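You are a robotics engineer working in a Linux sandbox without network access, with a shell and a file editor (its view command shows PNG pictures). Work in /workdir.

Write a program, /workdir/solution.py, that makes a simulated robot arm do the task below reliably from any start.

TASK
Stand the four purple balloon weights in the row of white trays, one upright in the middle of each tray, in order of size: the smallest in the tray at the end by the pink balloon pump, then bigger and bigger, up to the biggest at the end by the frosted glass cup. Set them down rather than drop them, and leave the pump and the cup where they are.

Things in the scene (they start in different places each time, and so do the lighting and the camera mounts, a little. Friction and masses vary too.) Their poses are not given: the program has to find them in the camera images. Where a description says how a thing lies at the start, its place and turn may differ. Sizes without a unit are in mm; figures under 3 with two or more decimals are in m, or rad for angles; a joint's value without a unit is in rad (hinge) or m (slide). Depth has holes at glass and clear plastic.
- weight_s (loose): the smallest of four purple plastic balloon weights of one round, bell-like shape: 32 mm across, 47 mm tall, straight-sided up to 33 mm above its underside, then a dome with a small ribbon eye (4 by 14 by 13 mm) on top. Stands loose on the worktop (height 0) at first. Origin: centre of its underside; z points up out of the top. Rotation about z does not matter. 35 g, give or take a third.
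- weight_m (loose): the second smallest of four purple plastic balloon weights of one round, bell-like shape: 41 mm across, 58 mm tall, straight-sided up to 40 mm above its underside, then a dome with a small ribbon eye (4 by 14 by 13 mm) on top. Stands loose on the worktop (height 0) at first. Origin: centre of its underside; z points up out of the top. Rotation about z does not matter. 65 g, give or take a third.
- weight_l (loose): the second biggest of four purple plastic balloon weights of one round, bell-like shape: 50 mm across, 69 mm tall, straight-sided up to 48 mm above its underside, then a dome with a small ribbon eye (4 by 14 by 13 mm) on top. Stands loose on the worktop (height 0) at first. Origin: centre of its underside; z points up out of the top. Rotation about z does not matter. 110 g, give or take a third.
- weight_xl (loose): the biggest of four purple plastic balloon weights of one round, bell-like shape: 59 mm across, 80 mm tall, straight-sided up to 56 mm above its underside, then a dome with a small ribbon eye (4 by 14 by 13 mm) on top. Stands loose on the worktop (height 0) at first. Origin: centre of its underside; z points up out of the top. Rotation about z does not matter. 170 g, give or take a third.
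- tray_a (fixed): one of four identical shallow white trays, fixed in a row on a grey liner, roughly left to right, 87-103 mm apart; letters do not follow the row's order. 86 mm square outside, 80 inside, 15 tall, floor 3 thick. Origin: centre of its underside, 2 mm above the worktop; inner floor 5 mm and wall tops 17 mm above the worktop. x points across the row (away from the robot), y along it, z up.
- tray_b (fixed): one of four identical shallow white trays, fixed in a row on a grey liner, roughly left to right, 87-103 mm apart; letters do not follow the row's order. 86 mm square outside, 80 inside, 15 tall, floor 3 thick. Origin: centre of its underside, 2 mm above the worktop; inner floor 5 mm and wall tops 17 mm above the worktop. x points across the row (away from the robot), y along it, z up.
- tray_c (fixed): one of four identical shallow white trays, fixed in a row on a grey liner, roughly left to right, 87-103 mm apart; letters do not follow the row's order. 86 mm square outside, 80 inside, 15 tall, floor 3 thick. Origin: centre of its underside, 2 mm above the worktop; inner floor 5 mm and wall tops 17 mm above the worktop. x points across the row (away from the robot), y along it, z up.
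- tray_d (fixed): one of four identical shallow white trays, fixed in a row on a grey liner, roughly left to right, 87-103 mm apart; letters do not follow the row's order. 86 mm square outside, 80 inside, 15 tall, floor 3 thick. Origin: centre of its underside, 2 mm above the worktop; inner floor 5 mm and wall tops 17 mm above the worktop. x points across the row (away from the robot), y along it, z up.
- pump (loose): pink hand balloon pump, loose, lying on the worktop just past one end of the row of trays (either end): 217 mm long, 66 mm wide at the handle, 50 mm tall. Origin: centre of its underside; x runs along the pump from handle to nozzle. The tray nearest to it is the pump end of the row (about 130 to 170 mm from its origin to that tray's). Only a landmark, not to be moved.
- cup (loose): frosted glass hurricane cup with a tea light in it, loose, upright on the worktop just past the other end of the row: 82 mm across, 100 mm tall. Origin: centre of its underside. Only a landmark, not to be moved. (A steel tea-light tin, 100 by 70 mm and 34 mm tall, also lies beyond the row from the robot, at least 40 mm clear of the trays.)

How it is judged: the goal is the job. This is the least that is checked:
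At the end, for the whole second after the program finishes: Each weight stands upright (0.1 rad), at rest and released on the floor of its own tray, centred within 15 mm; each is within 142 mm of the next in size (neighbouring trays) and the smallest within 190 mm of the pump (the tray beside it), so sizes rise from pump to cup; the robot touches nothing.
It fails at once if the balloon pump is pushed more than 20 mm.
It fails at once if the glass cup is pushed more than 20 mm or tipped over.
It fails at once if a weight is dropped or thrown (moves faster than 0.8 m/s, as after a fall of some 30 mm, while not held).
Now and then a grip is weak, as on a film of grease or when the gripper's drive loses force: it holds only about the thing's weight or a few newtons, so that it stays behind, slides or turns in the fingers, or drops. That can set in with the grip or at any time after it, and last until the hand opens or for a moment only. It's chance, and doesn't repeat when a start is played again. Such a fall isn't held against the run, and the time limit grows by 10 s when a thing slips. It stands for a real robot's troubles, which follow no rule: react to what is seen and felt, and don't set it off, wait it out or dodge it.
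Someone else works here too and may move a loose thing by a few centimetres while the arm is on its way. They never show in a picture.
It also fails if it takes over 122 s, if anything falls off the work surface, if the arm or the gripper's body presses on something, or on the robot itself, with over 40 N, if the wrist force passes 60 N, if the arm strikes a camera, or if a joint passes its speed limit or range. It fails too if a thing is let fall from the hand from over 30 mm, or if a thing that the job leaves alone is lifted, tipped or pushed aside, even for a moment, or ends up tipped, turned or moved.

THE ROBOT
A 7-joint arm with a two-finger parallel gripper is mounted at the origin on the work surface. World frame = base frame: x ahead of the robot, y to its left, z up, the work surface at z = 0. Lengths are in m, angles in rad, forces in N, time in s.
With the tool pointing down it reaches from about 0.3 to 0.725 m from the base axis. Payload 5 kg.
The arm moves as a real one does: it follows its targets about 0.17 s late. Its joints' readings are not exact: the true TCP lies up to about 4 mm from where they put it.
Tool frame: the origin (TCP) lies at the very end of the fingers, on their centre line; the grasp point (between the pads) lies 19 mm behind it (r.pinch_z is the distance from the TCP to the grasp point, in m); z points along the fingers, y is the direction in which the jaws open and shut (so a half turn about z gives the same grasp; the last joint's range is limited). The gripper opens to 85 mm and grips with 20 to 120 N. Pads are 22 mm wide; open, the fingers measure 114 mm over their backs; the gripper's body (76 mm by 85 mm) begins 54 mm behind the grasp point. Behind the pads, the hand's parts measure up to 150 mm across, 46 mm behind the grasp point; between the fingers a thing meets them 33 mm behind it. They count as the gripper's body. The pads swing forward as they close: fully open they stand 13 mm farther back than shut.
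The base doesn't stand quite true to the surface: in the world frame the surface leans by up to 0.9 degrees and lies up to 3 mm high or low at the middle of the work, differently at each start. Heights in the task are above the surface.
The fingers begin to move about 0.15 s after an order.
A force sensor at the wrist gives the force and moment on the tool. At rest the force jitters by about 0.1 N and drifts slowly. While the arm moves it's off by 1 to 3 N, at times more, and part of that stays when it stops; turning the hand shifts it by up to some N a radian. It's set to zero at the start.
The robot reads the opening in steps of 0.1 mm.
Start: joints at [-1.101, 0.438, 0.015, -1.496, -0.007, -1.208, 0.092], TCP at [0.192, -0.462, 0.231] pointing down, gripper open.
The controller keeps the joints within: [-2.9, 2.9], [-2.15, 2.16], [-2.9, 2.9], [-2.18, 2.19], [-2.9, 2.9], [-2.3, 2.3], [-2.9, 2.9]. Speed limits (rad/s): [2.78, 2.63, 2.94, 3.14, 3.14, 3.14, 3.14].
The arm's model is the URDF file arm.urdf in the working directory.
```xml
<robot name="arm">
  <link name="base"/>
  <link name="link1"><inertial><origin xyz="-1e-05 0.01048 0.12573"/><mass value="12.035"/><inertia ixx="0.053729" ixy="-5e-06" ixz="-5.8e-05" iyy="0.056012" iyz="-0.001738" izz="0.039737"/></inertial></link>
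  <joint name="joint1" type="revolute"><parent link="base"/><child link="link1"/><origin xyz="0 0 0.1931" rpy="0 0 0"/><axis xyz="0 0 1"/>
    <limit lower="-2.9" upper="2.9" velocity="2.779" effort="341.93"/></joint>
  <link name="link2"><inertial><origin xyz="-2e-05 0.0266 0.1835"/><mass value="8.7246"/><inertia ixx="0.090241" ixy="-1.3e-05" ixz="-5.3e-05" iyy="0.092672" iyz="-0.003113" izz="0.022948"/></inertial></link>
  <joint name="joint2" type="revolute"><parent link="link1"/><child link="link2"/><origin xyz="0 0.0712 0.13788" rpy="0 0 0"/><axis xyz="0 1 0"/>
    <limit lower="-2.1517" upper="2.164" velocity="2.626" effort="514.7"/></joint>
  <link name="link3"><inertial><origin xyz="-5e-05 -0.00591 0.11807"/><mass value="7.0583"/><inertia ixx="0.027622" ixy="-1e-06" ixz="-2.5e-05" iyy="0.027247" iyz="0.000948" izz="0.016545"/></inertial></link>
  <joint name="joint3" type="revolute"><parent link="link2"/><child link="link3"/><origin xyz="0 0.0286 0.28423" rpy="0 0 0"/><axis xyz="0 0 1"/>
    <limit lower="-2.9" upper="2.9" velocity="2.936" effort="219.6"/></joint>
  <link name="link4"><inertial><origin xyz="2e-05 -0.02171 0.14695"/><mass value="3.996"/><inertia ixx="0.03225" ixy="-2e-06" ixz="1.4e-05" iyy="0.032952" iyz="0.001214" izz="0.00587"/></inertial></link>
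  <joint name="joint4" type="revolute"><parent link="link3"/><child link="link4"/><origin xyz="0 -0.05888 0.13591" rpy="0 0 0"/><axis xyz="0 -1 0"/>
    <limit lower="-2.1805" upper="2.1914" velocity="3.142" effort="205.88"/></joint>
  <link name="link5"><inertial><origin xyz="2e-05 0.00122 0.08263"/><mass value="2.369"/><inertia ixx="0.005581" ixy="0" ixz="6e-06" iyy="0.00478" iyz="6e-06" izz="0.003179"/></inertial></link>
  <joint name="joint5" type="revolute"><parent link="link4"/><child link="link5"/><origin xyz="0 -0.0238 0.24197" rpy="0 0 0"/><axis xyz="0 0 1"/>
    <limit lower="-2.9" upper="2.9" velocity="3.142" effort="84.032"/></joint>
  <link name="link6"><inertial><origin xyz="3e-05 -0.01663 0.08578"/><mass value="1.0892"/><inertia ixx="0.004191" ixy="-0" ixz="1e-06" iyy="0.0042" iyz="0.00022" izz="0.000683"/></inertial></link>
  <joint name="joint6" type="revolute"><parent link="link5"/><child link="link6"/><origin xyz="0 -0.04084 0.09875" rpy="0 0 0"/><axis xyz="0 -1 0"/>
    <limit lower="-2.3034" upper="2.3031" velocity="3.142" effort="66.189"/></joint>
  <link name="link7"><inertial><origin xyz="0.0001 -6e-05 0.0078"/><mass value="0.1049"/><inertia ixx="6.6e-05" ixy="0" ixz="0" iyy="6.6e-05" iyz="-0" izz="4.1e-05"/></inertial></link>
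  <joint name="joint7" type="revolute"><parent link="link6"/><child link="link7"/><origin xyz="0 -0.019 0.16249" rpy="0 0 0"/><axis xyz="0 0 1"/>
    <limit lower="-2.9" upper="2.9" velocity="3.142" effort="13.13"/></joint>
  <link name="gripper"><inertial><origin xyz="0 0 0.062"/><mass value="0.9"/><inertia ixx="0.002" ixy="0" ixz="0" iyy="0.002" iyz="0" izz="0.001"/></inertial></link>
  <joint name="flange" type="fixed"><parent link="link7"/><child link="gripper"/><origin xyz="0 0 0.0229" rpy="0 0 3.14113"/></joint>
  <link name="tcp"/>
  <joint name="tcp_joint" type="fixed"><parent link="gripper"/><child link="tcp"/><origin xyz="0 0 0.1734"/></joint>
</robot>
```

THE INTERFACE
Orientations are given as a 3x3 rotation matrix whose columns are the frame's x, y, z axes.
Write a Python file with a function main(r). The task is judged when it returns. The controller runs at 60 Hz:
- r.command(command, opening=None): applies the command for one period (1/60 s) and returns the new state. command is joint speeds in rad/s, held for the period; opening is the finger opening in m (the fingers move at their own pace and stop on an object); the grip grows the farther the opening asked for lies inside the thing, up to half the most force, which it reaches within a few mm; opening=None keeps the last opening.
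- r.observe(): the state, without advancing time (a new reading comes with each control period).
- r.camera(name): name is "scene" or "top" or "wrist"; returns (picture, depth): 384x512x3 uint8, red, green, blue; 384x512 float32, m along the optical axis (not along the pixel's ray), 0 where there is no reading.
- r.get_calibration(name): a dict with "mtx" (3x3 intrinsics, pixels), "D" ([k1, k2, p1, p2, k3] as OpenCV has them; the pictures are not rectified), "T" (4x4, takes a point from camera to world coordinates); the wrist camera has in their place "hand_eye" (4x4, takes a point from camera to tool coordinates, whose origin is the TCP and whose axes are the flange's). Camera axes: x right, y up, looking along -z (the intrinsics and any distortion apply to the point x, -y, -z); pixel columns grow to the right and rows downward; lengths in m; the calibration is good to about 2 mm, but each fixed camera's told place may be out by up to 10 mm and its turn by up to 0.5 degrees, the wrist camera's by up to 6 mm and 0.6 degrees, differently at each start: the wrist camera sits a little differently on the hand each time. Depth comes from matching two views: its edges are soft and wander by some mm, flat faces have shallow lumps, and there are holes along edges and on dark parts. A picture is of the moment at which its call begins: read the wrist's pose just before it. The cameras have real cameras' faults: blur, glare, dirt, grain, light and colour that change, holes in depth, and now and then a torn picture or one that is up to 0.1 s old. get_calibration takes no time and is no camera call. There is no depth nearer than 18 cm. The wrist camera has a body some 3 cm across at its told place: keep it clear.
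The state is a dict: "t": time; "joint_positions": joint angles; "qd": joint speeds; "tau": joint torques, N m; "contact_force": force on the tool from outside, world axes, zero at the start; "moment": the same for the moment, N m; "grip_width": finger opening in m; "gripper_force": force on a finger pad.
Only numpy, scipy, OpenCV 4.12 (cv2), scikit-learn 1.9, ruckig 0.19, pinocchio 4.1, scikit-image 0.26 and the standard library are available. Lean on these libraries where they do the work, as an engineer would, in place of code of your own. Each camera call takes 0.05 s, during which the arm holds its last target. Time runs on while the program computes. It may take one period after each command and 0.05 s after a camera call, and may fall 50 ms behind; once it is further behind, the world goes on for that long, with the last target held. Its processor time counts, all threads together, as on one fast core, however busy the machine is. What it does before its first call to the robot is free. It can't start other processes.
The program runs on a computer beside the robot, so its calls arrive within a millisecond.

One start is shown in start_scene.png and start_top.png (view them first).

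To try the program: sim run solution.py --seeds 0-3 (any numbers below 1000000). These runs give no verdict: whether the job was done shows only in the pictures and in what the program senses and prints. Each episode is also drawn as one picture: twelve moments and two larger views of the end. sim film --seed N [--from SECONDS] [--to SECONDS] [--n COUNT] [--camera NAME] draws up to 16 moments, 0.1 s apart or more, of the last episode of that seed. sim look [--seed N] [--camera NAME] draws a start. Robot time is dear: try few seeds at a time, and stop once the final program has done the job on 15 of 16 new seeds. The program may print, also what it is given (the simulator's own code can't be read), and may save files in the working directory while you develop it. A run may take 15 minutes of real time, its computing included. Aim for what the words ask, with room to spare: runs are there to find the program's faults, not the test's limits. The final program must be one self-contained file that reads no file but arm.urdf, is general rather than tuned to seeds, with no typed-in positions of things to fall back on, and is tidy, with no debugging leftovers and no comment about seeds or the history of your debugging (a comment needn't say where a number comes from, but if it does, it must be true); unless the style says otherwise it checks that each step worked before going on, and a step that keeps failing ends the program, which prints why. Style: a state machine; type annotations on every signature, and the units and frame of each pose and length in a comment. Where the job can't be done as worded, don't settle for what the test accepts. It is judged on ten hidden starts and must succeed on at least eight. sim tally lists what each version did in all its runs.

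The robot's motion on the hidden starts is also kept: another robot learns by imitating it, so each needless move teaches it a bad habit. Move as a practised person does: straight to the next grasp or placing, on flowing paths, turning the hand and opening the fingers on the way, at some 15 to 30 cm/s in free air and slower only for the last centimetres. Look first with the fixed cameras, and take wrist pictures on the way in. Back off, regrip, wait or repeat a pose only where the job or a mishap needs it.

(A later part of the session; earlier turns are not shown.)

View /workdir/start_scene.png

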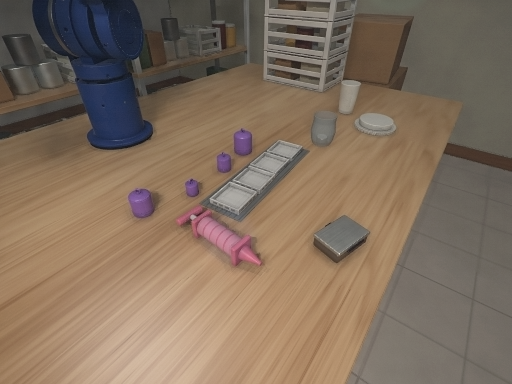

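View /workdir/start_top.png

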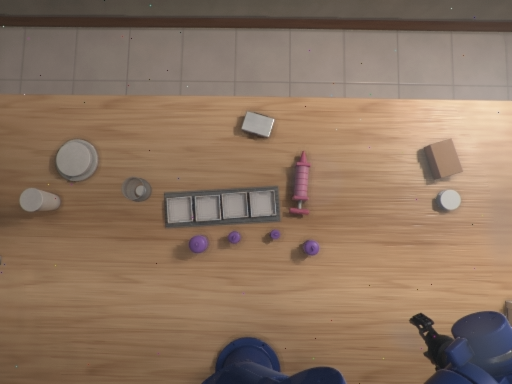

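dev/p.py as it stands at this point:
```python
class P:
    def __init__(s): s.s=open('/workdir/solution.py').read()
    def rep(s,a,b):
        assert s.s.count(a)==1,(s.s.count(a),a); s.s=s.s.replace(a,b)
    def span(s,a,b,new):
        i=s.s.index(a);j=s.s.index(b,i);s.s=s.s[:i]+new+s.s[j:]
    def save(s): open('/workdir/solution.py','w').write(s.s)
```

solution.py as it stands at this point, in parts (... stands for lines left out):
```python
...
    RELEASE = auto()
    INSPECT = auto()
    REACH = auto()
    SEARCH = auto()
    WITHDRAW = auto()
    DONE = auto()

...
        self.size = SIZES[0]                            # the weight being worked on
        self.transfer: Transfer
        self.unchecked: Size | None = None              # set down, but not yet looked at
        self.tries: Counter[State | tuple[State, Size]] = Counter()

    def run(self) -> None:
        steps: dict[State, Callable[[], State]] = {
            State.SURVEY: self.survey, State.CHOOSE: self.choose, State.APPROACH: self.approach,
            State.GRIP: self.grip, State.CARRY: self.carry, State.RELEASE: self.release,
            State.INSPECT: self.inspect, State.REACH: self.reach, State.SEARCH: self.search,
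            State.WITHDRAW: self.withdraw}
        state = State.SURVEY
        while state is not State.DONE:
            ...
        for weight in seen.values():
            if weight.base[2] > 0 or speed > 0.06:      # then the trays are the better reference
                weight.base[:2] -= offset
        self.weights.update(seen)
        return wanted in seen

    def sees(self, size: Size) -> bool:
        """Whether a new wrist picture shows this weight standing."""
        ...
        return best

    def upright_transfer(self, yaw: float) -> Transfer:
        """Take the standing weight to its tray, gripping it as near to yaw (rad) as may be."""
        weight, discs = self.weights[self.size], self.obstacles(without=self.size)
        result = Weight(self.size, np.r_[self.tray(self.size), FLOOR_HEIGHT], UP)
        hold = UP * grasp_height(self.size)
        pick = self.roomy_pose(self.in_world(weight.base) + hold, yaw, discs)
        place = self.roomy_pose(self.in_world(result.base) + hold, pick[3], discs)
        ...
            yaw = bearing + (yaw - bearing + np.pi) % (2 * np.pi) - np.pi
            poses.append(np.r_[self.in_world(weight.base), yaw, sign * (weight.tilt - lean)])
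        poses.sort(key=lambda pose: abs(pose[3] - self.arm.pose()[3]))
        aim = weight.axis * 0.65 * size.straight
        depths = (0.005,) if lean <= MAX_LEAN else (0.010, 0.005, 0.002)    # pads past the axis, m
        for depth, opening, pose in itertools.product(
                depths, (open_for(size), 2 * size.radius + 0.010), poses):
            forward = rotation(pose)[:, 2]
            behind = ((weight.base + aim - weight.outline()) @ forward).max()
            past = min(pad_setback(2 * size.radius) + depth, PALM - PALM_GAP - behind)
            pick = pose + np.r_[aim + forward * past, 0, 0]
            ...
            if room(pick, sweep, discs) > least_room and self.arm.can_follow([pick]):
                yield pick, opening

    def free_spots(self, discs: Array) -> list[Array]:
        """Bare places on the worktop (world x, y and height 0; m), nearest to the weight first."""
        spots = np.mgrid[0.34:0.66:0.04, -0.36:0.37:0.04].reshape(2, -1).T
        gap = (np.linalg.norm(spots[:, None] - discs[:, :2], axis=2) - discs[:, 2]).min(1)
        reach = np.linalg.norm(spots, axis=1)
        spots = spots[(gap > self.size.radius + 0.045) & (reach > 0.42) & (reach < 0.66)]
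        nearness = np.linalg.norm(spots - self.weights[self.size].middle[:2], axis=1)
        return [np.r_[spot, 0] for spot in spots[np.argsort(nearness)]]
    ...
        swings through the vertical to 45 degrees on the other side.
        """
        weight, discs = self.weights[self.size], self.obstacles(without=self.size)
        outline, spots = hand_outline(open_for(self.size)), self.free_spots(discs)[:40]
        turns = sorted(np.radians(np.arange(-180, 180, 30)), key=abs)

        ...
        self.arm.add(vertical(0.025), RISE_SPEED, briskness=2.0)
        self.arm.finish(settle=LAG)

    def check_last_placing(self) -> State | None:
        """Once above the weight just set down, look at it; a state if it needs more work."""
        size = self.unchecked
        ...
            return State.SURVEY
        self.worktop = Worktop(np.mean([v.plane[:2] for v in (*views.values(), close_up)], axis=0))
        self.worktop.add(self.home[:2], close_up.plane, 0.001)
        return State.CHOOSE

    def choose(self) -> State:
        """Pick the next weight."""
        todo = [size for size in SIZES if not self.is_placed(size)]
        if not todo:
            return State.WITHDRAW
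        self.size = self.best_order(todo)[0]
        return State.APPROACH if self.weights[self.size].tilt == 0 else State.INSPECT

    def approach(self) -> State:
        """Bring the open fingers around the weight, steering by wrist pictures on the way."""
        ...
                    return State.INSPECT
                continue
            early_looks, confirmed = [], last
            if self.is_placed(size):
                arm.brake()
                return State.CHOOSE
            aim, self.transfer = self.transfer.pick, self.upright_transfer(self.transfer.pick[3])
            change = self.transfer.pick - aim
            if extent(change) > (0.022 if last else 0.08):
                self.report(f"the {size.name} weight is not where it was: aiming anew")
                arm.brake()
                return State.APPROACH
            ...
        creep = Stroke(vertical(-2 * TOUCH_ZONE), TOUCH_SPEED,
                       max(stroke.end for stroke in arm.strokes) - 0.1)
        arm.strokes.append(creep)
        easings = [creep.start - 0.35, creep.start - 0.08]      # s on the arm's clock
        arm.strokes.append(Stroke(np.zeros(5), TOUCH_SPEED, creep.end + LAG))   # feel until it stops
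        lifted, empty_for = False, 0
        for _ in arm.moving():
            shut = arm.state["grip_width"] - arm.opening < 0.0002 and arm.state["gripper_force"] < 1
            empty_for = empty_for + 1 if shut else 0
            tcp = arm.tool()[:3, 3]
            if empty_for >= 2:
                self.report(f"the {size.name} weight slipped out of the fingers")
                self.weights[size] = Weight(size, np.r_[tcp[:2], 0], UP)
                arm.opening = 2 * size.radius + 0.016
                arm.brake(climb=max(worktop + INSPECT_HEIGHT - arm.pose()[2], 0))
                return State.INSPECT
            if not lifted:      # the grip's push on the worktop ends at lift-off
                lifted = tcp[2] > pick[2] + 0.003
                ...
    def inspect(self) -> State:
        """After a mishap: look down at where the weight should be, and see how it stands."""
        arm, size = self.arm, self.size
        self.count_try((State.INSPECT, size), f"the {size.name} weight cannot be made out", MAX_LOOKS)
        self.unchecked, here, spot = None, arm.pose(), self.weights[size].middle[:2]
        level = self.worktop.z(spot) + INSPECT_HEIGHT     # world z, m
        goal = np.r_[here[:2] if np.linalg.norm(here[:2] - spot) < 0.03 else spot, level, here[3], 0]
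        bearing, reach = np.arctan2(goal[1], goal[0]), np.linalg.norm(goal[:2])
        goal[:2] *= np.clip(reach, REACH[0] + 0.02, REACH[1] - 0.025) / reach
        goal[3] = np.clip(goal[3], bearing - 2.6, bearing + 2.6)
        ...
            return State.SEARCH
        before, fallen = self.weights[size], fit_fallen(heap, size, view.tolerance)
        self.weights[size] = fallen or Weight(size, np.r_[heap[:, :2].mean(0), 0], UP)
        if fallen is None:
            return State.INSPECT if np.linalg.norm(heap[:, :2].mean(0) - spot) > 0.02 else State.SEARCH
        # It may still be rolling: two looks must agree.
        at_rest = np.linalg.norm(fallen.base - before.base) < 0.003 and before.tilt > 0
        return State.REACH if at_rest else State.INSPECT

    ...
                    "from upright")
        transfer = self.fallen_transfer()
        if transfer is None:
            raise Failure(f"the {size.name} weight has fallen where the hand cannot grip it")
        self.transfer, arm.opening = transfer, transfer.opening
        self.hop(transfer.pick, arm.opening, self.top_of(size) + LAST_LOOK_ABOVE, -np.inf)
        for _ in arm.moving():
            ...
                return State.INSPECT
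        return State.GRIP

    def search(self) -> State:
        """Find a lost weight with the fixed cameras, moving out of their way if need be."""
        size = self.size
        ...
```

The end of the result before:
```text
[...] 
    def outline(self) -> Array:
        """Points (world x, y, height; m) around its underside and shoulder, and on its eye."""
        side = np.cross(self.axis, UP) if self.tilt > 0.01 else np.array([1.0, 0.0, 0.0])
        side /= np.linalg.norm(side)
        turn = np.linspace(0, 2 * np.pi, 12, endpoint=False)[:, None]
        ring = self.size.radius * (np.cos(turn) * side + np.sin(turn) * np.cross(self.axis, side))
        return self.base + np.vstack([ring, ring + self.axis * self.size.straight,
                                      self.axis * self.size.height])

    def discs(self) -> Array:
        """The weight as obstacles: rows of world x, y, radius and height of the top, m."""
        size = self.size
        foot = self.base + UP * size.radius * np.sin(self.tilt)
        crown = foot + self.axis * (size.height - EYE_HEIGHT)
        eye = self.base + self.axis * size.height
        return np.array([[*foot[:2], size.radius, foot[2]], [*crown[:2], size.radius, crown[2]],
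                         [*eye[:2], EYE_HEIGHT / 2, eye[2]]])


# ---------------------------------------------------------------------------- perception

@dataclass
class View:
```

```bash
cd /workdir; sim film --seed 33 --from 53 --to 56 --n 3 --camera wrist | tail -1; cp $(ls -t pics/part_*33.png | head -1) pics/r.png
```

View /workdir/pics/r.png

```text
picture: /workdir/pics/part_3_33.png
```

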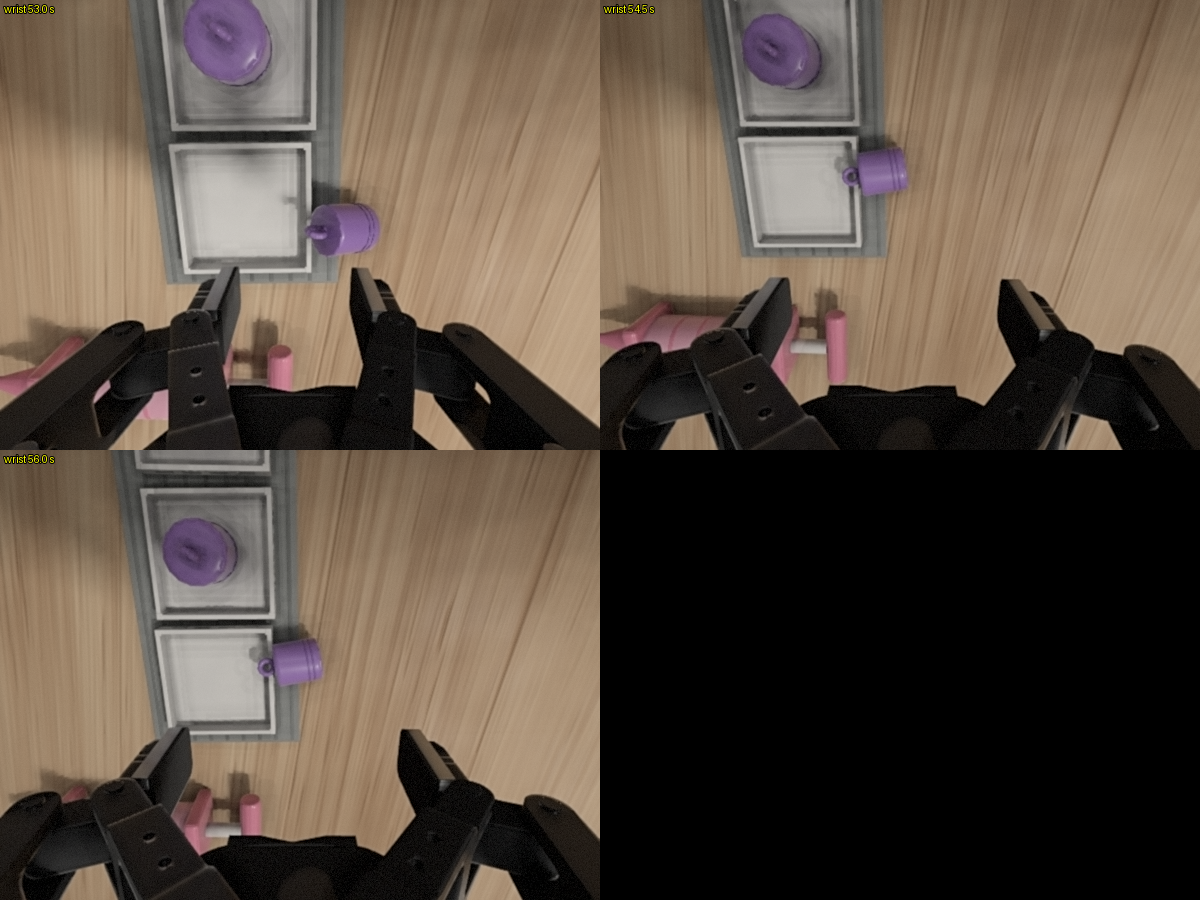

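```bash
cd /workdir; cat > dev/patch15.py <<'E'
from p import P
p=P();rep=p.rep
p.span("        aim = weight.axis * 0.65","            behind = ((weight",'''        # How far the pads reach past the axis (m), and where along the straight part they grip.
        depths, shares = ((0.005,), (0.65,)) if lean <= MAX_LEAN else ((0.010, 0.005, 0.002),
                                                                       (0.6, 0.35, 0.8, 0.15))
        for depth, share, opening, pose in itertools.product(
                depths, shares, (open_for(size), 2 * size.radius + 0.010), poses):
            aim, forward = weight.axis * share * size.straight, rotation(pose)[:, 2]
''')
rep('''        self.tries: Counter''','''        self.doubtful: set[Size] = set()                # not seen since a weight fell
        self.parking: Array | None = None               # see make_room()
        self.tries: Counter''')
rep("        self.weights.update(seen)\n        return wanted","        self.weights.update(seen)\n        self.doubtful -= seen.keys()\n        return wanted")
rep('''        """Take the standing weight to its tray, gripping it as near to yaw (rad) as may be."""''','''        """Take the standing weight to its tray or parking place, gripping it near yaw (rad)."""''')
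rep('''        result = Weight(self.size, np.r_[self.tray(self.size), FLOOR_HEIGHT], UP)
        hold''','''        base = np.r_[self.tray(self.size), FLOOR_HEIGHT] if self.parking is None else self.parking
        result = Weight(self.size, base, UP)
        hold''')
rep("            if self.is_placed(size):\n                arm.brake()","            if self.is_placed(size) and self.parking is None:\n                arm.brake()")
rep('''        """Pick the next weight."""
''','''        """Pick the next weight; one that has fallen over comes first."""
        self.parking = None
''')
rep('''        self.size = self.best_order(todo)[0]
        return State.APPROACH if self.weights[self.size].tilt == 0 else State.INSPECT
''','''        fallen = [size for size in todo if self.weights[size].tilt > 0]
        self.size = (fallen or self.best_order(todo))[0]
        return State.INSPECT if fallen else State.APPROACH
''')
rep('''            raise Failure(f"the {size.name} weight has fallen where the hand cannot grip it")
''','''            return State.MAKE_ROOM
''')
rep('''    def search(self)''','''    def make_room(self) -> State:
        """Set the weight nearest to the fallen one aside, on a free place on the worktop."""
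        here = self.weights[self.size].middle[:2]
        near = {size: distance for size, weight in self.weights.items() if weight.tilt == 0
                and (distance := np.linalg.norm(weight.base[:2] - here)) < 0.14}
        spots = [spot for spot in self.free_spots(self.obstacles(), SIZES[-1])
                 if np.linalg.norm(spot[:2] - here) > 0.2]
        if not near or not spots:
            raise Failure(f"the {self.size.name} weight has fallen where the hand cannot grip it")
        self.size, self.parking = min(near, key=near.get), spots[0]
        self.report(f"setting the {self.size.name} weight aside to make room")
        return State.APPROACH

    def search(self)''')
rep("    SEARCH = auto()\n","    MAKE_ROOM = auto()\n    SEARCH = auto()\n")
rep("State.REACH: self.reach, State.SEARCH: self.search,\n            State.WITHDRAW","State.REACH: self.reach, State.MAKE_ROOM: self.make_room,\n            State.SEARCH: self.search, State.WITHDRAW")
rep('''    def free_spots(self, discs: Array) -> list[Array]:
        """Bare places on the worktop (world x, y and height 0; m), nearest to the weight first."""''','''    def free_spots(self, discs: Array, size: Size) -> list[Array]:
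        """Places with room for a weight of a size (world x, y, height 0; m), the nearest first."""''')
rep("gap > self.size.radius + 0.045","gap > size.radius + 0.045")
rep("        outline, spots = hand_outline(open_for(self.size)), self.free_spots(discs)[:40]","        outline, spots = hand_outline(open_for(self.size)), self.free_spots(discs, self.size)[:40]")
rep('''                self.report(f"the {size.name} weight slipped out of the fingers")
                self.weights[size] = Weight(size, np.r_[tcp[:2], 0], UP)
                arm.opening = 2 * size.radius + 0.016
                arm.brake(climb=max(worktop + INSPECT_HEIGHT - arm.pose()[2], 0))
''','''                self.escape_slip()
''')
rep('''    def check_last_placing''','''    def escape_slip(self) -> None:
        """Open and rise at once, so that the fingers do not drive the fallen weight along."""
        arm, size, here = self.arm, self.size, self.arm.tool()[:2, 3]
        self.report(f"the {size.name} weight slipped out of the fingers")
        self.weights[size] = Weight(size, np.r_[here, 0], UP)
        self.doubtful |= {other for other, weight in self.weights.items()
                          if np.linalg.norm(weight.base[:2] - here) < 0.15}
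        arm.opening = 2 * size.radius + 0.016
        arm.brake(climb=max(self.worktop.z(here) + INSPECT_HEIGHT - arm.pose()[2], 0))

    def check_last_placing''')
rep('''                    return State.CHOOSE
        self.report("all four''','''                    return State.CHOOSE
                self.doubtful.discard(size)
        if self.doubtful:
            self.size = self.doubtful.pop()
            return State.INSPECT
        self.report("all four''')
rep('''        easings = [creep.start - 0.35, creep.start - 0.08]      # s on the arm's clock
        arm.strokes.append(Stroke(np.zeros(5), TOUCH_SPEED, creep.end + LAG))   # feel until it stops
''','''        arm.strokes.append(Stroke(np.zeros(5), TOUCH_SPEED, creep.end + LAG))   # feel to the end
        easings = [creep.start - 0.35, creep.start - 0.08]      # of the grip; s on the arm's clock
''')
rep('''        self.count_try((State.INSPECT, size), f"the {size.name} weight cannot be made out", MAX_LOOKS)''','''        self.count_try((State.INSPECT, size), f"the {size.name} weight is not made out", MAX_LOOKS)''')
rep('''        goal = np.r_[here[:2] if np.linalg.norm(here[:2] - spot) < 0.03 else spot, level, here[3], 0]
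''','''        near_enough = np.linalg.norm(here[:2] - spot) < 0.03
        goal = np.r_[here[:2] if near_enough else spot, level, here[3], 0]
''')
rep('''        if fallen is None:
            return State.INSPECT if np.linalg.norm(heap[:, :2].mean(0) - spot) > 0.02 else State.SEARCH
''','''        if fallen is None:
            elsewhere = np.linalg.norm(heap[:, :2].mean(0) - spot) > 0.02
            return State.INSPECT if elsewhere else State.SEARCH
''')
p.save()
E
python3 dev/patch15.py; awk 'length>100{print FNR": "$0}' solution.py; sed -n '140,830p' solution.py
```

```text
384:                      for values in (np.clip(points[:, 2], -0.003, RIM_HEIGHT), view.grey[low], None))
396:         rim = ring - floor + 0.5 * np.minimum(floor, FLOOR_HEIGHT) + 0.004 * cv2.blur(grey, (31, 31))
453:         square = np.vstack([np.c_[run, wall], np.c_[run, -wall], np.c_[wall, run], np.c_[-wall, run]])
508:         return np.array([np.median([found[key] - self.local[key] for key in fixed if key[1] == axis])
546:     """The cup (world x, y, radius, height; m): where both cameras lack depth, past the row's end."""
573:     """Length (m) of a change of hand pose; yaw and pitch count as arcs of 0.22 and 0.35 m radius."""
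574:     return float(max(np.linalg.norm(change[:3]), 0.22 * abs(change[3]), 0.35 * abs(change[4]), 1e-6))
673:             if stuck.any():         # at a joint's limit, the hand's attitude gives way, not its place
class View:
    """What one picture shows; the arrays have one entry per pixel."""
    points: Array       # world x, y and height, m; NaN without depth
    purple: Array
    pink: Array
    grey: Array
    plane: Array        # the worktop: world z = plane @ [x, y, 1], m
    tolerance: float    # m; how closely the points follow a true surface


class Camera:
    """Takes pictures and turns them into points above the worktop."""

    def __init__(self, robot: Any, name: str, stride: int, tolerance: float) -> None:
        """Every stride-th pixel is used; tolerance is in m."""
        self.robot, self.name, self.stride, self.tolerance = robot, name, stride, tolerance
        self.calibration = robot.get_calibration(name)
        # Camera to tool frame for the wrist camera, camera to world frame for the others.
        self.mount = np.array(self.calibration["hand_eye" if name == "wrist" else "T"], float)
        rows, columns = np.mgrid[0:384:stride, 0:512:stride]
        self.rays = self.rays_at(np.stack([columns, rows], -1)).astype(np.float32)

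    def rays_at(self, pixels: Array) -> Array:
        """Rays of unit depth (camera frame) through pixels given as (column, row)."""
        flat = cv2.undistortPoints(pixels.reshape(-1, 1, 2).astype(float),
                                   self.calibration["mtx"], self.calibration["D"])[:, 0]
        return np.c_[flat[:, 0], -flat[:, 1], -np.ones(len(flat))].reshape(*pixels.shape[:-1], 3)

    def steady_picture(self) -> tuple[Array, Array]:
        """Colour and depth (m) of a still scene: the median of three pictures."""
        shots = [self.robot.camera(self.name) for _ in range(3)]
        colour, depth = (np.maximum(np.minimum(a, b), np.minimum(np.maximum(a, b), c))
                         for a, b, c in zip(*shots))
        return colour, depth

    def view(self, colour: Array, depth: Array, carrier: Array, row: Row | None) -> View | None:
        """Interpret a picture; carrier (4x4) takes the frame of the mount to the world frame."""
        pose = (carrier @ self.mount).astype(np.float32)
        depth = depth[::self.stride, ::self.stride]
        depth = np.where(depth > 0, depth, np.float32(np.nan))
        points = (self.rays * depth[..., None]) @ pose[:3, :3].T + pose[:3, 3]
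        colour = cv2.blur(colour, (2, 2))[::self.stride, ::self.stride]
        logs = np.log(colour.astype(np.float32) + 8)
        red, blue = logs[..., 0] - logs[..., 1], logs[..., 2] - logs[..., 1]

        sample = points[::4, ::4].reshape(-1, 3).astype(float)
        bare = (np.abs(sample[:, 2]) < 0.035) & (np.hypot(sample[:, 0] - 0.45, sample[:, 1]) < 0.6)
        if row is not None:
            bare &= ~row.covers(sample[:, :2])
        if bare.sum() < 100:
            return None
        design, level = np.c_[sample[bare, :2], np.ones(bare.sum())], sample[bare, 2]
        plane = np.array([0.0, 0.0, np.median(level)])
        for band in (0.012, 0.006, 0.004, 0.003):
            flat = np.abs(level - design @ plane) < band
            plane = np.linalg.lstsq(design[flat], level[flat], rcond=None)[0]
        points[..., 2] -= plane[0] * points[..., 0] + plane[1] * points[..., 1] + plane[2]

        # The wood's hue gives away the light's colour cast.
        red -= np.clip(np.median(red[::4, ::4].ravel()[bare]) - 0.18, -0.1, 0.1)
        blue -= np.clip(np.median(blue[::4, ::4].ravel()[bare]) + 0.25, -0.1, 0.1)
        raised = (points[..., 2] > 0.008) & (points[..., 2] < 0.12)
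        purple = raised & (red > 0.04) & (blue > 0.08) & (blue > 0.62 * red)
        pink = raised & (red > 0.2) & (blue > 0) & (blue < 0.55 * red)
        grey = (red < 0.1) & (blue > -0.12)
        return View(points, purple, pink, grey, plane, self.tolerance)

    def align_to_fingers(self, depth: Array, opening: float) -> bool:
        """Correct the wrist camera's place from the outline of the fully open pads (opening, m).

        The fingers are too near for depth, so they show as a hole of known place and size,
        a pixel wider all round than they are.
        """
        hole = cv2.morphologyEx((depth == 0).astype(np.uint8), cv2.MORPH_OPEN, np.ones((3, 3)))
        _, labels = cv2.connectedComponents(hole)
        hand = np.isin(labels, labels[-1][labels[-1] > 0])
        centre, ends, faces = hand.shape[1] // 2, [], []
        for outward in (-1, 1):
            half = hand[:, centre::outward]
            top = int(half.any(axis=1).argmax())
            rows = np.arange(top + 8, top + 32)
            if rows[-1] >= len(half):
                return False
            inner = half[rows].argmax(axis=1)
            columns = inner[0] + np.arange(4, 12)
            faces.append(np.c_[centre + outward * (inner + 0.5), rows])
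            ends.append(np.c_[centre + outward * columns, half[:, columns].argmax(axis=0) + 0.5])
        end_rays, face_rays = (self.rays_at(np.vstack(pixels)) @ self.mount[:3, :3].T
                               for pixels in (ends, faces))

        def misfit(place: Array) -> Array:
            """Distances (m) of the outline from the pads' edges, for a place in the tool frame."""
            end, face = (place + rays * (-PAD_SWING - place[2]) / rays[:, 2:]
                         for rays in (end_rays, face_rays))
            return np.r_[end[:, 0] - PAD_HALF_WIDTH, np.abs(face[:, 1]) - opening / 2]

        fit = least_squares(misfit, self.mount[:3, 3], loss="soft_l1", f_scale=0.0005)
        if np.linalg.norm(fit.x - self.mount[:3, 3]) > 0.012 or np.median(np.abs(fit.fun)) > 0.001:
            return False
        self.mount[:3, 3] = fit.x
        return True


def clusters(points: Array, cell: float = 0.005) -> list[Array]:
    """Split points (world x, y, height; m) into heaps apart in plan, the fullest first."""
    if len(points) == 0:
        return []
    index = ((points[:, :2] - points[:, :2].min(0)) / cell).astype(int)
    grid = np.zeros(index.max(0) + 1, np.uint8)
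    grid[index[:, 0], index[:, 1]] = 1
    count, labels = cv2.connectedComponents(grid)
    label = labels[index[:, 0], index[:, 1]]
    heaps = [points[label == k] for k in np.flatnonzero(np.bincount(label, minlength=count) >= 15)]
    return sorted(heaps, key=len, reverse=True)


def masked_points(view: View, mask: Array) -> Array:
    """Points (world x, y, height; m) within reach, without those smeared along depth edges."""
    height = np.nan_to_num(view.points[..., 2])
    step = cv2.morphologyEx(height, cv2.MORPH_GRADIENT, np.ones((2, 2)))
    points = view.points[mask & (step < 0.015) & (height < 0.12)].astype(float)
    return points[(np.hypot(points[:, 0], points[:, 1]) < REACH[1] + 0.04) & (points[:, 0] > 0.1)]


def thinned(points: Array, count: int) -> Array:
    """At most count of the points, evenly picked."""
    return points[np.linspace(0, len(points) - 1, min(count, len(points))).astype(int)]


def fit_shape(posed: Callable[[Array], Weight], guess: Array, points: Array,
              tolerance: float) -> tuple[Weight, Array]:
    """Fit a weight's pose parameters to points; returns it and the points' distances (m)."""
    # The solver's trial steps scale with its variables, so these are kept near 1.
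    fit, *_ = leastsq(lambda x: np.arcsinh(2 * posed(guess + x - 1).distance(points) / tolerance),
                      np.ones(len(guess)), ftol=1e-3, maxfev=20 * len(guess), full_output=True)
    weight = posed(guess + fit - 1)
    return weight, np.abs(weight.distance(points))


def fit_standing(heap: Array, tolerance: float, row: Row) -> Weight | None:
    """The upright weight that explains a heap of points to within tolerance (m), if any."""
    floor = row.floor_height(heap[:, :2].mean(0))
    crown = np.percentile(heap[:, 2], 80) - floor
    seen = cv2.contourArea(cv2.convexHull(np.float32(heap[:, :2])))
    for size in sorted(SIZES, key=lambda s: abs(s.height - EYE_HEIGHT - crown))[:2]:
        cap = heap[heap[:, 2] > floor + size.straight - 0.006, :2]
        if len(cap) < 10 or seen < 0.55 * np.pi * (size.radius - tolerance) ** 2:
            continue
        guess = np.r_[(cap.min(0) + cap.max(0)) / 2, floor]
        weight, misfit = fit_shape(lambda base: Weight(size, base, UP), guess,
                                   thinned(heap, 250), tolerance)
        # The bare side of a tall weight must not pass for a smaller one: the dome has to show.
        on_dome = np.linalg.norm(cap - weight.base[:2], axis=1) < 0.8 * size.radius
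        if (np.mean(misfit < tolerance) > 0.85 and abs(weight.base[2] - floor) < 0.0045
                and on_dome.sum() > 0.12 * len(heap)):
            return Weight(size, np.r_[weight.base[:2], floor], UP)
    return None


def single_heaps(heap: Array) -> Iterator[Array]:
    """Split a heap that is too wide for one standing weight, taking off the tallest first."""
    reach = SIZES[-1].radius + 0.006    # m
    while np.ptp(heap[:, :2], axis=0).max() > 2 * reach:
        eye = heap[np.argsort(-heap[:, 2])[:15], :2].mean(0)
        near = np.linalg.norm(heap[:, :2] - eye, axis=1) < reach
        if near.sum() < 15:
            return
        yield heap[near]
        heap = heap[~near]
        if len(heap) < 15:
            return
    yield heap


def standing_weights(view: View, row: Row, by_colour: bool = True) -> dict[Size, Weight]:
    """The upright weights in a view; where glare has washed colours out, shape alone must do."""
    mask = view.purple if by_colour else view.points[..., 2] > RIM_HEIGHT + 0.005
    heaps = [part for heap in clusters(masked_points(view, mask)) for part in single_heaps(heap)]
    heaps = sorted(heaps, key=len)[-6 if by_colour else 0:]
    fits = [fit_standing(heap, view.tolerance, row) for heap in heaps]
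    raised = view.points[view.points[..., 2] > RIM_HEIGHT + 0.008][:, :2]

    def stands_alone(weight: Weight) -> bool:
        """A purple gleam on some larger thing is no weight."""
        gap = np.linalg.norm(raised - weight.base[:2], axis=1) - weight.size.radius
        return np.sum((gap > 0.006) & (gap < 0.014)) < 0.2 * np.sum(gap < 0.002)

    return {weight.size: weight for weight in fits if weight is not None and stands_alone(weight)}


def is_full_set(weights: dict[Size, Weight]) -> bool:
    """Whether every size is there, and no two in the same place."""
    return len(weights) == len(SIZES) and all(
        np.linalg.norm(a.base - b.base) > 0.8 * (a.size.radius + b.size.radius)
        for a, b in itertools.combinations(weights.values(), 2))


def find_weights(views: list[View], row: Row) -> dict[Size, Weight]:
    """All four weights from the two fixed views, or none."""
    first, second = (standing_weights(view, row) for view in views)
    choices = itertools.chain(
        (first | second, second | first),
        (standing_weights(view, row, by_colour=False) | first | second for view in views))
    return next(filter(is_full_set, choices), {})


def fit_fallen(heap: Array, size: Size, tolerance: float) -> Weight | None:
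    """The weight of a size, in any attitude, that explains a heap to within tolerance (m)."""
    points = thinned(heap, 300)

    def posed(x: Array) -> Weight:
        """From its middle (world x, y, height; m), its tilt and the tilt's heading (rad)."""
        axis = np.array([np.sin(x[3]) * np.cos(x[4]), np.sin(x[3]) * np.sin(x[4]), np.cos(x[3])])
        return Weight(size, x[:3] - axis * size.straight / 2, axis)

    middle = points.mean(0) - UP * 0.7 * size.radius
    fits = [fit_shape(posed, np.r_[middle, tilt, heading], points, tolerance)
            for tilt, count in ((0.4, 4), (np.pi / 2, 8))
            for heading in np.linspace(0, 2 * np.pi, count, endpoint=False)]
    weight, misfit = min(fits, key=lambda fit: np.minimum(fit[1], 3 * tolerance).mean())
    supported = -0.004 < weight.outline()[:, 2].min() < RIM_HEIGHT + 0.004
    return weight if supported and np.mean(misfit < tolerance) > 0.8 else None


def weighted_median(readings: list[tuple[float, float]]) -> float:
    """Median of (value, trust) pairs."""
    values, trust = np.array(sorted(readings)).T
    return float(values[np.searchsorted(np.cumsum(trust), trust.sum() / 2)])


def row_axes(heading: float) -> Array:
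    """2x2 matrix from world x, y to the frame of a row whose x axis has this heading (rad)."""
    return np.array([[np.cos(heading), np.sin(heading)], [-np.sin(heading), np.cos(heading)]])


def find_trays(view: View) -> tuple[float, Array]:
    """The best row of four square rims in a fixed view: its score, and centres (world x, y; m)."""
    cell, count, centre = 0.002, 440, np.array([0.56, 0.0])     # a map of the arm's reach, m
    tall = cv2.dilate((view.points[..., 2] > 0.024).astype(np.uint8), np.ones((7, 7))) > 0
    low = ~tall & (np.abs(view.points[..., :2] - centre).max(-1) < 0.43)
    points = view.points[low]
    index = np.round((points[:, :2] - centre) / cell + count / 2).astype(int) @ [count, 1]
    *totals, hits = (cv2.GaussianBlur(np.bincount(index, values, count ** 2).reshape(count, count)
                                      .astype(np.float32), (0, 0), 1.0)
                     for values in (np.clip(points[:, 2], -0.003, RIM_HEIGHT), view.grey[low], None))
    layers = np.dstack(totals) / (hits[..., None] + 0.01)       # height (m) and greyness
    steps = range(round(SPACING[0] / cell), round(SPACING[1] / cell) + 1)

    def best_row(heading: float) -> tuple[float, Array]:
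        """Score and centres (world x, y; m) of the best row at a heading (rad)."""
        axes, origin = row_axes(heading), np.array([count / 4, count / 2])
        to_map = np.c_[axes.T, count / 2 - axes.T @ origin][::-1]
        relief, grey = cv2.split(cv2.warpAffine(layers, to_map, (count // 2, count),
                                                flags=cv2.WARP_INVERSE_MAP | cv2.INTER_LINEAR))
        outer, inner, floor = (cv2.blur(relief, (n, n)) for n in (45, 39, 31))
        ring = (outer * 45 ** 2 - inner * 39 ** 2) / (45 ** 2 - 39 ** 2)
        rim = ring - floor + 0.5 * np.minimum(floor, FLOOR_HEIGHT) + 0.004 * cv2.blur(grey, (31, 31))
        chains = [rim]      # chains[k]: the best k + 1 trays that begin at each cell
        for _ in range(3):
< truncated lines 268-410 >
...rn_index=True)
    return np.c_[cells * cell, np.full(len(cells), cell * 0.7), points[highest, 2]]


def find_cup(views: dict[Camera, View], row: Row) -> Array:
    """The cup (world x, y, radius, height; m): where both cameras lack depth, past the row's end."""
    cell, count = 0.008, 44         # a map around the place one spacing and a half past the row
    corner = 2.5 * row.centres[3] - 1.5 * row.centres[2] - cell * count / 2
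    votes = np.zeros((count, count), np.float32)
    for camera, view in views.items():
        rays = camera.rays[np.isnan(view.points[..., 2])] @ camera.mount[:3, :3].T
        origin, rays = camera.mount[:3, 3], rays[rays[:, 2] < -0.1]
        xy = origin[:2] + rays[:, :2] * (CUP_HEIGHT / 2 - origin[2]) / rays[:, 2:]
        votes += np.histogram2d(*((xy - corner) / cell).T, count, [(0, count)] * 2)[0] > 1
    places = corner + (np.moveaxis(np.mgrid[:count, :count], 0, -1) + 0.5) * cell
    score = cv2.blur(votes ** 2, (11, 11), borderType=cv2.BORDER_CONSTANT) * ~row.covers(places)
    return np.r_[places.reshape(-1, 2)[score.argmax()], CUP_RADIUS + 0.012, CUP_HEIGHT]


# -------------------------------------------------------------------------------- motion

def rotation(pose: Array) -> Array:
    """Tool to world rotation of a hand pose."""
    return pin.rpy.rpyToMatrix(np.pi, -pose[4], pose[3])


def vertical(distance: float) -> Array:
    """The change of hand pose that raises the hand by distance (m)."""
    return np.array([0.0, 0.0, distance, 0.0, 0.0])


def extent(change: Array) -> float:
    """Length (m) of a change of hand pose; yaw and pitch count as arcs of 0.22 and 0.35 m radius."""
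    return float(max(np.linalg.norm(change[:3]), 0.22 * abs(change[3]), 0.35 * abs(change[4]), 1e-6))


def damped_solve(jacobian: Array, error: Array) -> Array:
    """The joint step (rad) that best removes a tool error (world axes; m and rad)."""
    return jacobian.T @ np.linalg.solve(jacobian @ jacobian.T + 1e-4 * np.eye(6), error)


class Stroke:
    """A straight, jerk-limited change of hand pose. Strokes add up to curved, flowing paths."""

    def __init__(self, change: Array, speed: float, start: float = 0.0, briskness: float = 1.0,
                 entry_speed: float = 0.0) -> None:
        """Speeds are in m/s, start in s on the arm's clock; briskness scales the acceleration."""
        self.change, self.start, self.length = change, start, extent(change)
        order, path = ruckig.InputParameter(1), ruckig.Trajectory(1)
        order.current_velocity, order.target_position = [entry_speed], [self.length]
        order.max_velocity, order.max_acceleration = [speed], [briskness]
        order.max_jerk = [7.0 * briskness ** 2]
        ruckig.Ruckig(1).calculate(order, path)
        self.times = np.linspace(0, path.duration, int(path.duration / PERIOD) * 2 + 3)
        self.shares = np.array([path.at_time(t)[0][0] for t in self.times]) / self.length

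    @property
    def end(self) -> float:
        """s on the arm's clock."""
        return self.start + self.times[-1]

    def at(self, clock: float) -> Array:
        """The change of pose made by a time (s) on the arm's clock."""
        return self.change * np.interp(clock - self.start, self.times, self.shares)

    def dawdle(self, clock: float, delay: float) -> None:
        """From a time on the arm's clock, slow down smoothly and so lose a delay (both s)."""
        phase = np.clip((self.start + self.times - clock) / 0.15, 0, 1)
        if self.start > clock:
            self.start += delay
        else:
            self.times = self.times + delay * phase ** 2 * (3 - 2 * phase)

    def time_to(self, distance: Array | float) -> Array:
        """Time (s) from its start until it has covered a distance (m)."""
        return np.interp(distance / self.length, self.shares, self.times)


class Arm:
    """Plays strokes on the robot and keeps its latest state."""

    def __init__(self, robot: Any) -> None:
        urdf = Path(__file__).with_name("arm.urdf")
        self.model = pin.buildModelFromUrdf(str(urdf if urdf.exists() else "arm.urdf"))
        self.data, self.frame = self.model.createData(), self.model.getFrameId("tcp")
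        self.lower = self.model.lowerPositionLimit + 0.04   # rad
        self.upper = self.model.upperPositionLimit - 0.04   # rad
        self.robot, self.state = robot, robot.observe()
        self.joints = np.array(self.state["joint_positions"], float)    # target, rad
        tcp = self.tool()
        self.origin = np.r_[tcp[:3, 3], np.arctan2(tcp[1, 0], tcp[0, 0]), 0.0]  # hand pose
        self.strokes: list[Stroke] = []
        self.clock = 0.0                # s; stands still during pictures
        self.opening = FULL_OPENING     # ordered, m
        self.history: deque[tuple[float, Array]] = deque(maxlen=12)     # s, and joints in rad
        self.forces = deque([np.array(self.state["contact_force"])], maxlen=12)     # world, N

    def forward(self, joints: Array) -> Array:
        """Tool to world transform (4x4, m) at joint angles (rad)."""
        pin.framesForwardKinematics(self.model, self.data, joints)
        return self.data.oMf[self.frame].homogeneous

    def tool(self) -> Array:
        """The measured tool to world transform (4x4, m)."""
        return self.forward(np.asarray(self.state["joint_positions"], float))

    def recent_tools(self) -> Array:
        """Measured tool to world transforms (n x 4 x 4, m) from now back to 0.1 s ago."""
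        self.note(self.robot.observe())
        times, joints = zip(*self.history)
        past = self.state["t"] - np.linspace(0, 0.1, 13)
        angles = np.array([np.interp(past, times, angle) for angle in np.transpose(joints)])
        return np.array([self.forward(row) for row in angles.T])

    def note(self, state: dict[str, Any]) -> None:
        """Take in a new reading."""
        self.state = state
        self.history.append((state["t"], np.array(state["joint_positions"])))

    def jacobian(self, joints: Array) -> Array:
        """The TCP's Jacobian, in world axes, at joint angles (rad)."""
        return pin.computeFrameJacobian(self.model, self.data, joints, self.frame,
                                        pin.LOCAL_WORLD_ALIGNED)

    def inverse(self, pose: Array, joints: Array, rounds: int) -> tuple[Array, float]:
        """Joint angles (rad) for a hand pose, from nearby ones, and the error left (m or rad)."""
        for _ in range(rounds):
            tcp, jacobian = self.forward(joints), self.jacobian(joints)
            error = np.r_[pose[:3] - tcp[:3, 3], pin.log3(rotation(pose) @ tcp[:3, :3].T)]
            jacobian[:, 2] = 0      # the elbow stays above the arm's plane
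            step = damped_solve(jacobian, error)
            stuck = (joints + step < self.lower) | (joints + step > self.upper)
            if stuck.any():         # at a joint's limit, the hand's attitude gives way, not its place
                priority = np.array([1, 1, 1, 0.05, 0.05, 0.05])
                step = np.where(stuck, np.clip(joints + step, self.lower, self.upper) - joints, 0)
                step += damped_solve(jacobian * ~stuck * priority[:, None],
                                     (error - jacobian @ step) * priority)
            joints = np.clip(joints + step, self.lower, self.upper)
        return joints, float(np.linalg.norm(error))

    def can_follow(self, poses: list[Array]) -> bool:
        """Whether the arm can go through these hand poses, clear of limits and singularities."""
        joints, previous = self.joints, self.pose()
        for pose in poses:
            for between in np.linspace(previous, pose, int(extent(pose - previous) / 0.04) + 2)[1:]:
                joints, error = self.inverse(between, joints, 4)
                if abs(joints[5]) < 0.3 or abs(joints[3]) < 0.35:
                    return False
            if error > 0.001:
                return False
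            previous = pose
        return True

    def pose(self, clock: float | None = None) -> Array:
        """The ordered hand pose, now or at a time (s) on the arm's clock."""
        clock = self.clock if clock is None else clock
        return self.origin + sum(stroke.at(clock) for stroke in self.strokes)

    def side_speed(self) -> float:
        """The TCP's measured horizontal speed, m/s."""
        return float(np.linalg.norm(self.jacobian(self.joints)[:2] @ self.state["qd"]))

    def jolt(self) -> Array:
        """Change of the force on the tool over the last 0.2 s: world frame, N."""
        return self.forces[-1] - self.forces[0] if self.forces else np.zeros(3)

    def add(self, change: Array, speed: float, briskness: float = 1.0) -> None:
        """Begin a further stroke now, at a speed in m/s."""
        self.strokes.append(Stroke(change, speed, self.clock, briskness))

    def tick(self) -> None:
        """Advance by one control period."""
        if self.state["t"] > TIME_LIMIT:
            raise Failure("the time is up")
        speeds = (self.inverse(self.pose(self.clock + PERIOD), self.joints, 2)[0]
                  - self.joints) / PERIOD
        # If a joint would be too fast, the whole path slows down.
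        pace = 1 / max(1.0, np.abs(speeds / (0.6 * self.model.velocityLimit)).max())
        speeds *= pace
        self.clock += PERIOD * pace
        self.joints = self.joints + speeds * PERIOD
        self.origin = self.origin + sum(s.change for s in self.strokes if s.end <= self.clock)
        self.strokes = [s for s in self.strokes if s.end > self.clock]
        self.note(self.robot.command(speeds, self.opening))
        self.forces.append(np.array(self.state["contact_force"]))

    def moving(self) -> Iterator[None]:
        """Play the strokes to their end, yielding after each control period."""
        while self.strokes:
            self.tick()
            yield

    def finish(self, settle: float = 0.0) -> None:
        """Play the strokes to their end, then give the lagging arm settle s to catch up."""
        while self.strokes:
            self.tick()
        for _ in range(round(settle / PERIOD)):
            self.tick()

    def brake(self, climb: float = 0.0) -> None:
        """Give up the path and come smoothly to rest, rising by climb (m) meanwhile."""
        here, velocity = self.pose(), (self.pose(self.clock + PERIOD) - self.pose()) / PERIOD
        speed = extent(velocity)
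        self.origin = here
        self.strokes = [Stroke(velocity * 0.1, speed, self.clock, 2.0, entry_speed=speed)]
        self.add(vertical(climb), RISE_SPEED, briskness=2.0)
        self.finish()

    def yield_to_contact(self) -> None:
        """Give up the path and pull the target back to where the hand was stopped."""
        self.origin, self.strokes = self.pose(), []
        self.add(np.r_[self.tool()[:3, 3] - self.origin[:3], 0, 0], 0.4, briskness=8.0)


def pad_setback(opening: float) -> float:
    """How far (m) the pads end behind the TCP at an opening (m)."""
    return PAD_SWING * (opening / FULL_OPENING) ** 2.7


def hand_outline(opening: float) -> Array:
    """Corners (tool frame, m) of the fingers, body, wrist and camera at an opening (m)."""
    jaw, tip = opening / 2, pad_setback(opening)
    rectangles = [      # centre's x, half length, half width, distance behind the TCP
        (0, PAD_HALF_WIDTH, jaw, tip), (0, PAD_HALF_WIDTH, jaw + 0.0145, tip),
        (0, 0.014, jaw + 0.022, tip + 0.035), (0, 0.019, 0.01, PALM),
        (0, 0.019, 0.063 + 0.28 * jaw, 0.065), (0, 0.038, 0.043, 0.073), (0, 0.038, 0.012, 0.073),
        (0, 0.042, 0.02, 0.12), (0, 0.05, 0.03, 0.18), (0.08, 0.02, 0.018, 0.124),
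        (0.08, 0.02, 0.018, 0.16)]
    return np.array([[x + i * length, j * width, -behind] for x, length, width, behind in rectangles
                     for i in (-1, 1) for j in (-1, 1)])


def gaps(pose: Array, outline: Array, discs: Array) -> tuple[Array, Array]:
    """Sideways and vertical gaps (m) of each outline point (tool frame) to each near obstacle.

    discs are rows of world x, y, radius and world z of the top, in m.
    """
    points = outline @ rotation(pose).T + pose[:3]
    reach = np.linalg.norm(points[:, :2] - pose[:2], axis=1).max() + 0.03
    near = discs[np.linalg.norm(discs[:, :2] - pose[:2], axis=1) - discs[:, 2] < reach]
    side = np.hypot(points[:, :1] - near[:, 0], points[:, 1:2] - near[:, 1]) - near[:, 2]
    return side, points[:, 2:] - near[:, 3]


def room(pose: Array, outline: Array, discs: Array) -> float:
    """Clearance (m, at most 0.015) of the hand at a pose; heights are surer, so they count more."""
    side, above = gaps(pose, outline, discs)
    return float(np.maximum(side, 2.5 * above).min(initial=0.015))


def plan_hop(arm: Arm, goal: Array, outline: Array, discs: Array, worktop: float, speed: float,
             cruise: float, leave: float) -> float:
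    """Order a move up, across and down to a hand pose, overlapping as far as obstacles allow.

    worktop, cruise (the least level of the crossing) and leave (the least level 1 cm into it)
    are world z in m; speed is in m/s. Returns the end of the crossing, s on the arm's clock.
    """
    start = arm.pose()
    across = Stroke((goal - start) * [1, 1, 0, 1, 1], speed)
    edge = min(0.001, across.length / 2)
    covered = np.linspace(edge, across.length - edge, int(across.length / 0.008) + 2)
    needed = np.empty(len(covered))     # least world z of the TCP on the way, m
    for i, distance in enumerate(covered):
        pose = start + across.change * distance / across.length
        from_end = min(distance, across.length - distance)
        side, above = gaps(pose, outline, discs)
        lowest = (outline @ rotation(pose)[2]).min() + pose[2] - worktop
        clear = above[side < min(SIDE_MARGIN, 0.004 + from_end)].min(initial=lowest)
        needed[i] = pose[2] - clear + min(TOP_MARGIN, 0.003 + from_end)
        # Near the base the elbow folds fully unless the hand stays high.
        needed[i] = max(needed[i], np.sqrt(max(0.37 ** 2 - pose[:2] @ pose[:2], 0)) - 0.03)
    cruise = max(cruise, goal[2], needed.max())
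    passing = across.time_to(covered)

    rise = Stroke(vertical(cruise - start[2]), RISE_SPEED, arm.clock)
    across.start = arm.clock
    if cruise > start[2]:
        across.start += max(0.0, (rise.time_to(needed - start[2]) - passing).max(),
                            rise.time_to(leave - start[2]) - across.time_to(0.01))
    else:
        rise.times = rise.times * max(1.0, across.times[-1] / max(rise.times[-1], PERIOD))
    fall = Stroke(vertical(goal[2] - cruise), FALL_SPEED)
    earliest = (passing - fall.time_to(cruise - needed))[needed > goal[2]].max(initial=0.0)
    fall.start = max(across.start + earliest, across.end - OVERLAP,
                     rise.end - (0.1 if cruise > start[2] else OVERLAP), arm.clock)
    arm.strokes += [rise, across, fall]
    return across.end


# ------------------------------------------------------------------------------- the job
```

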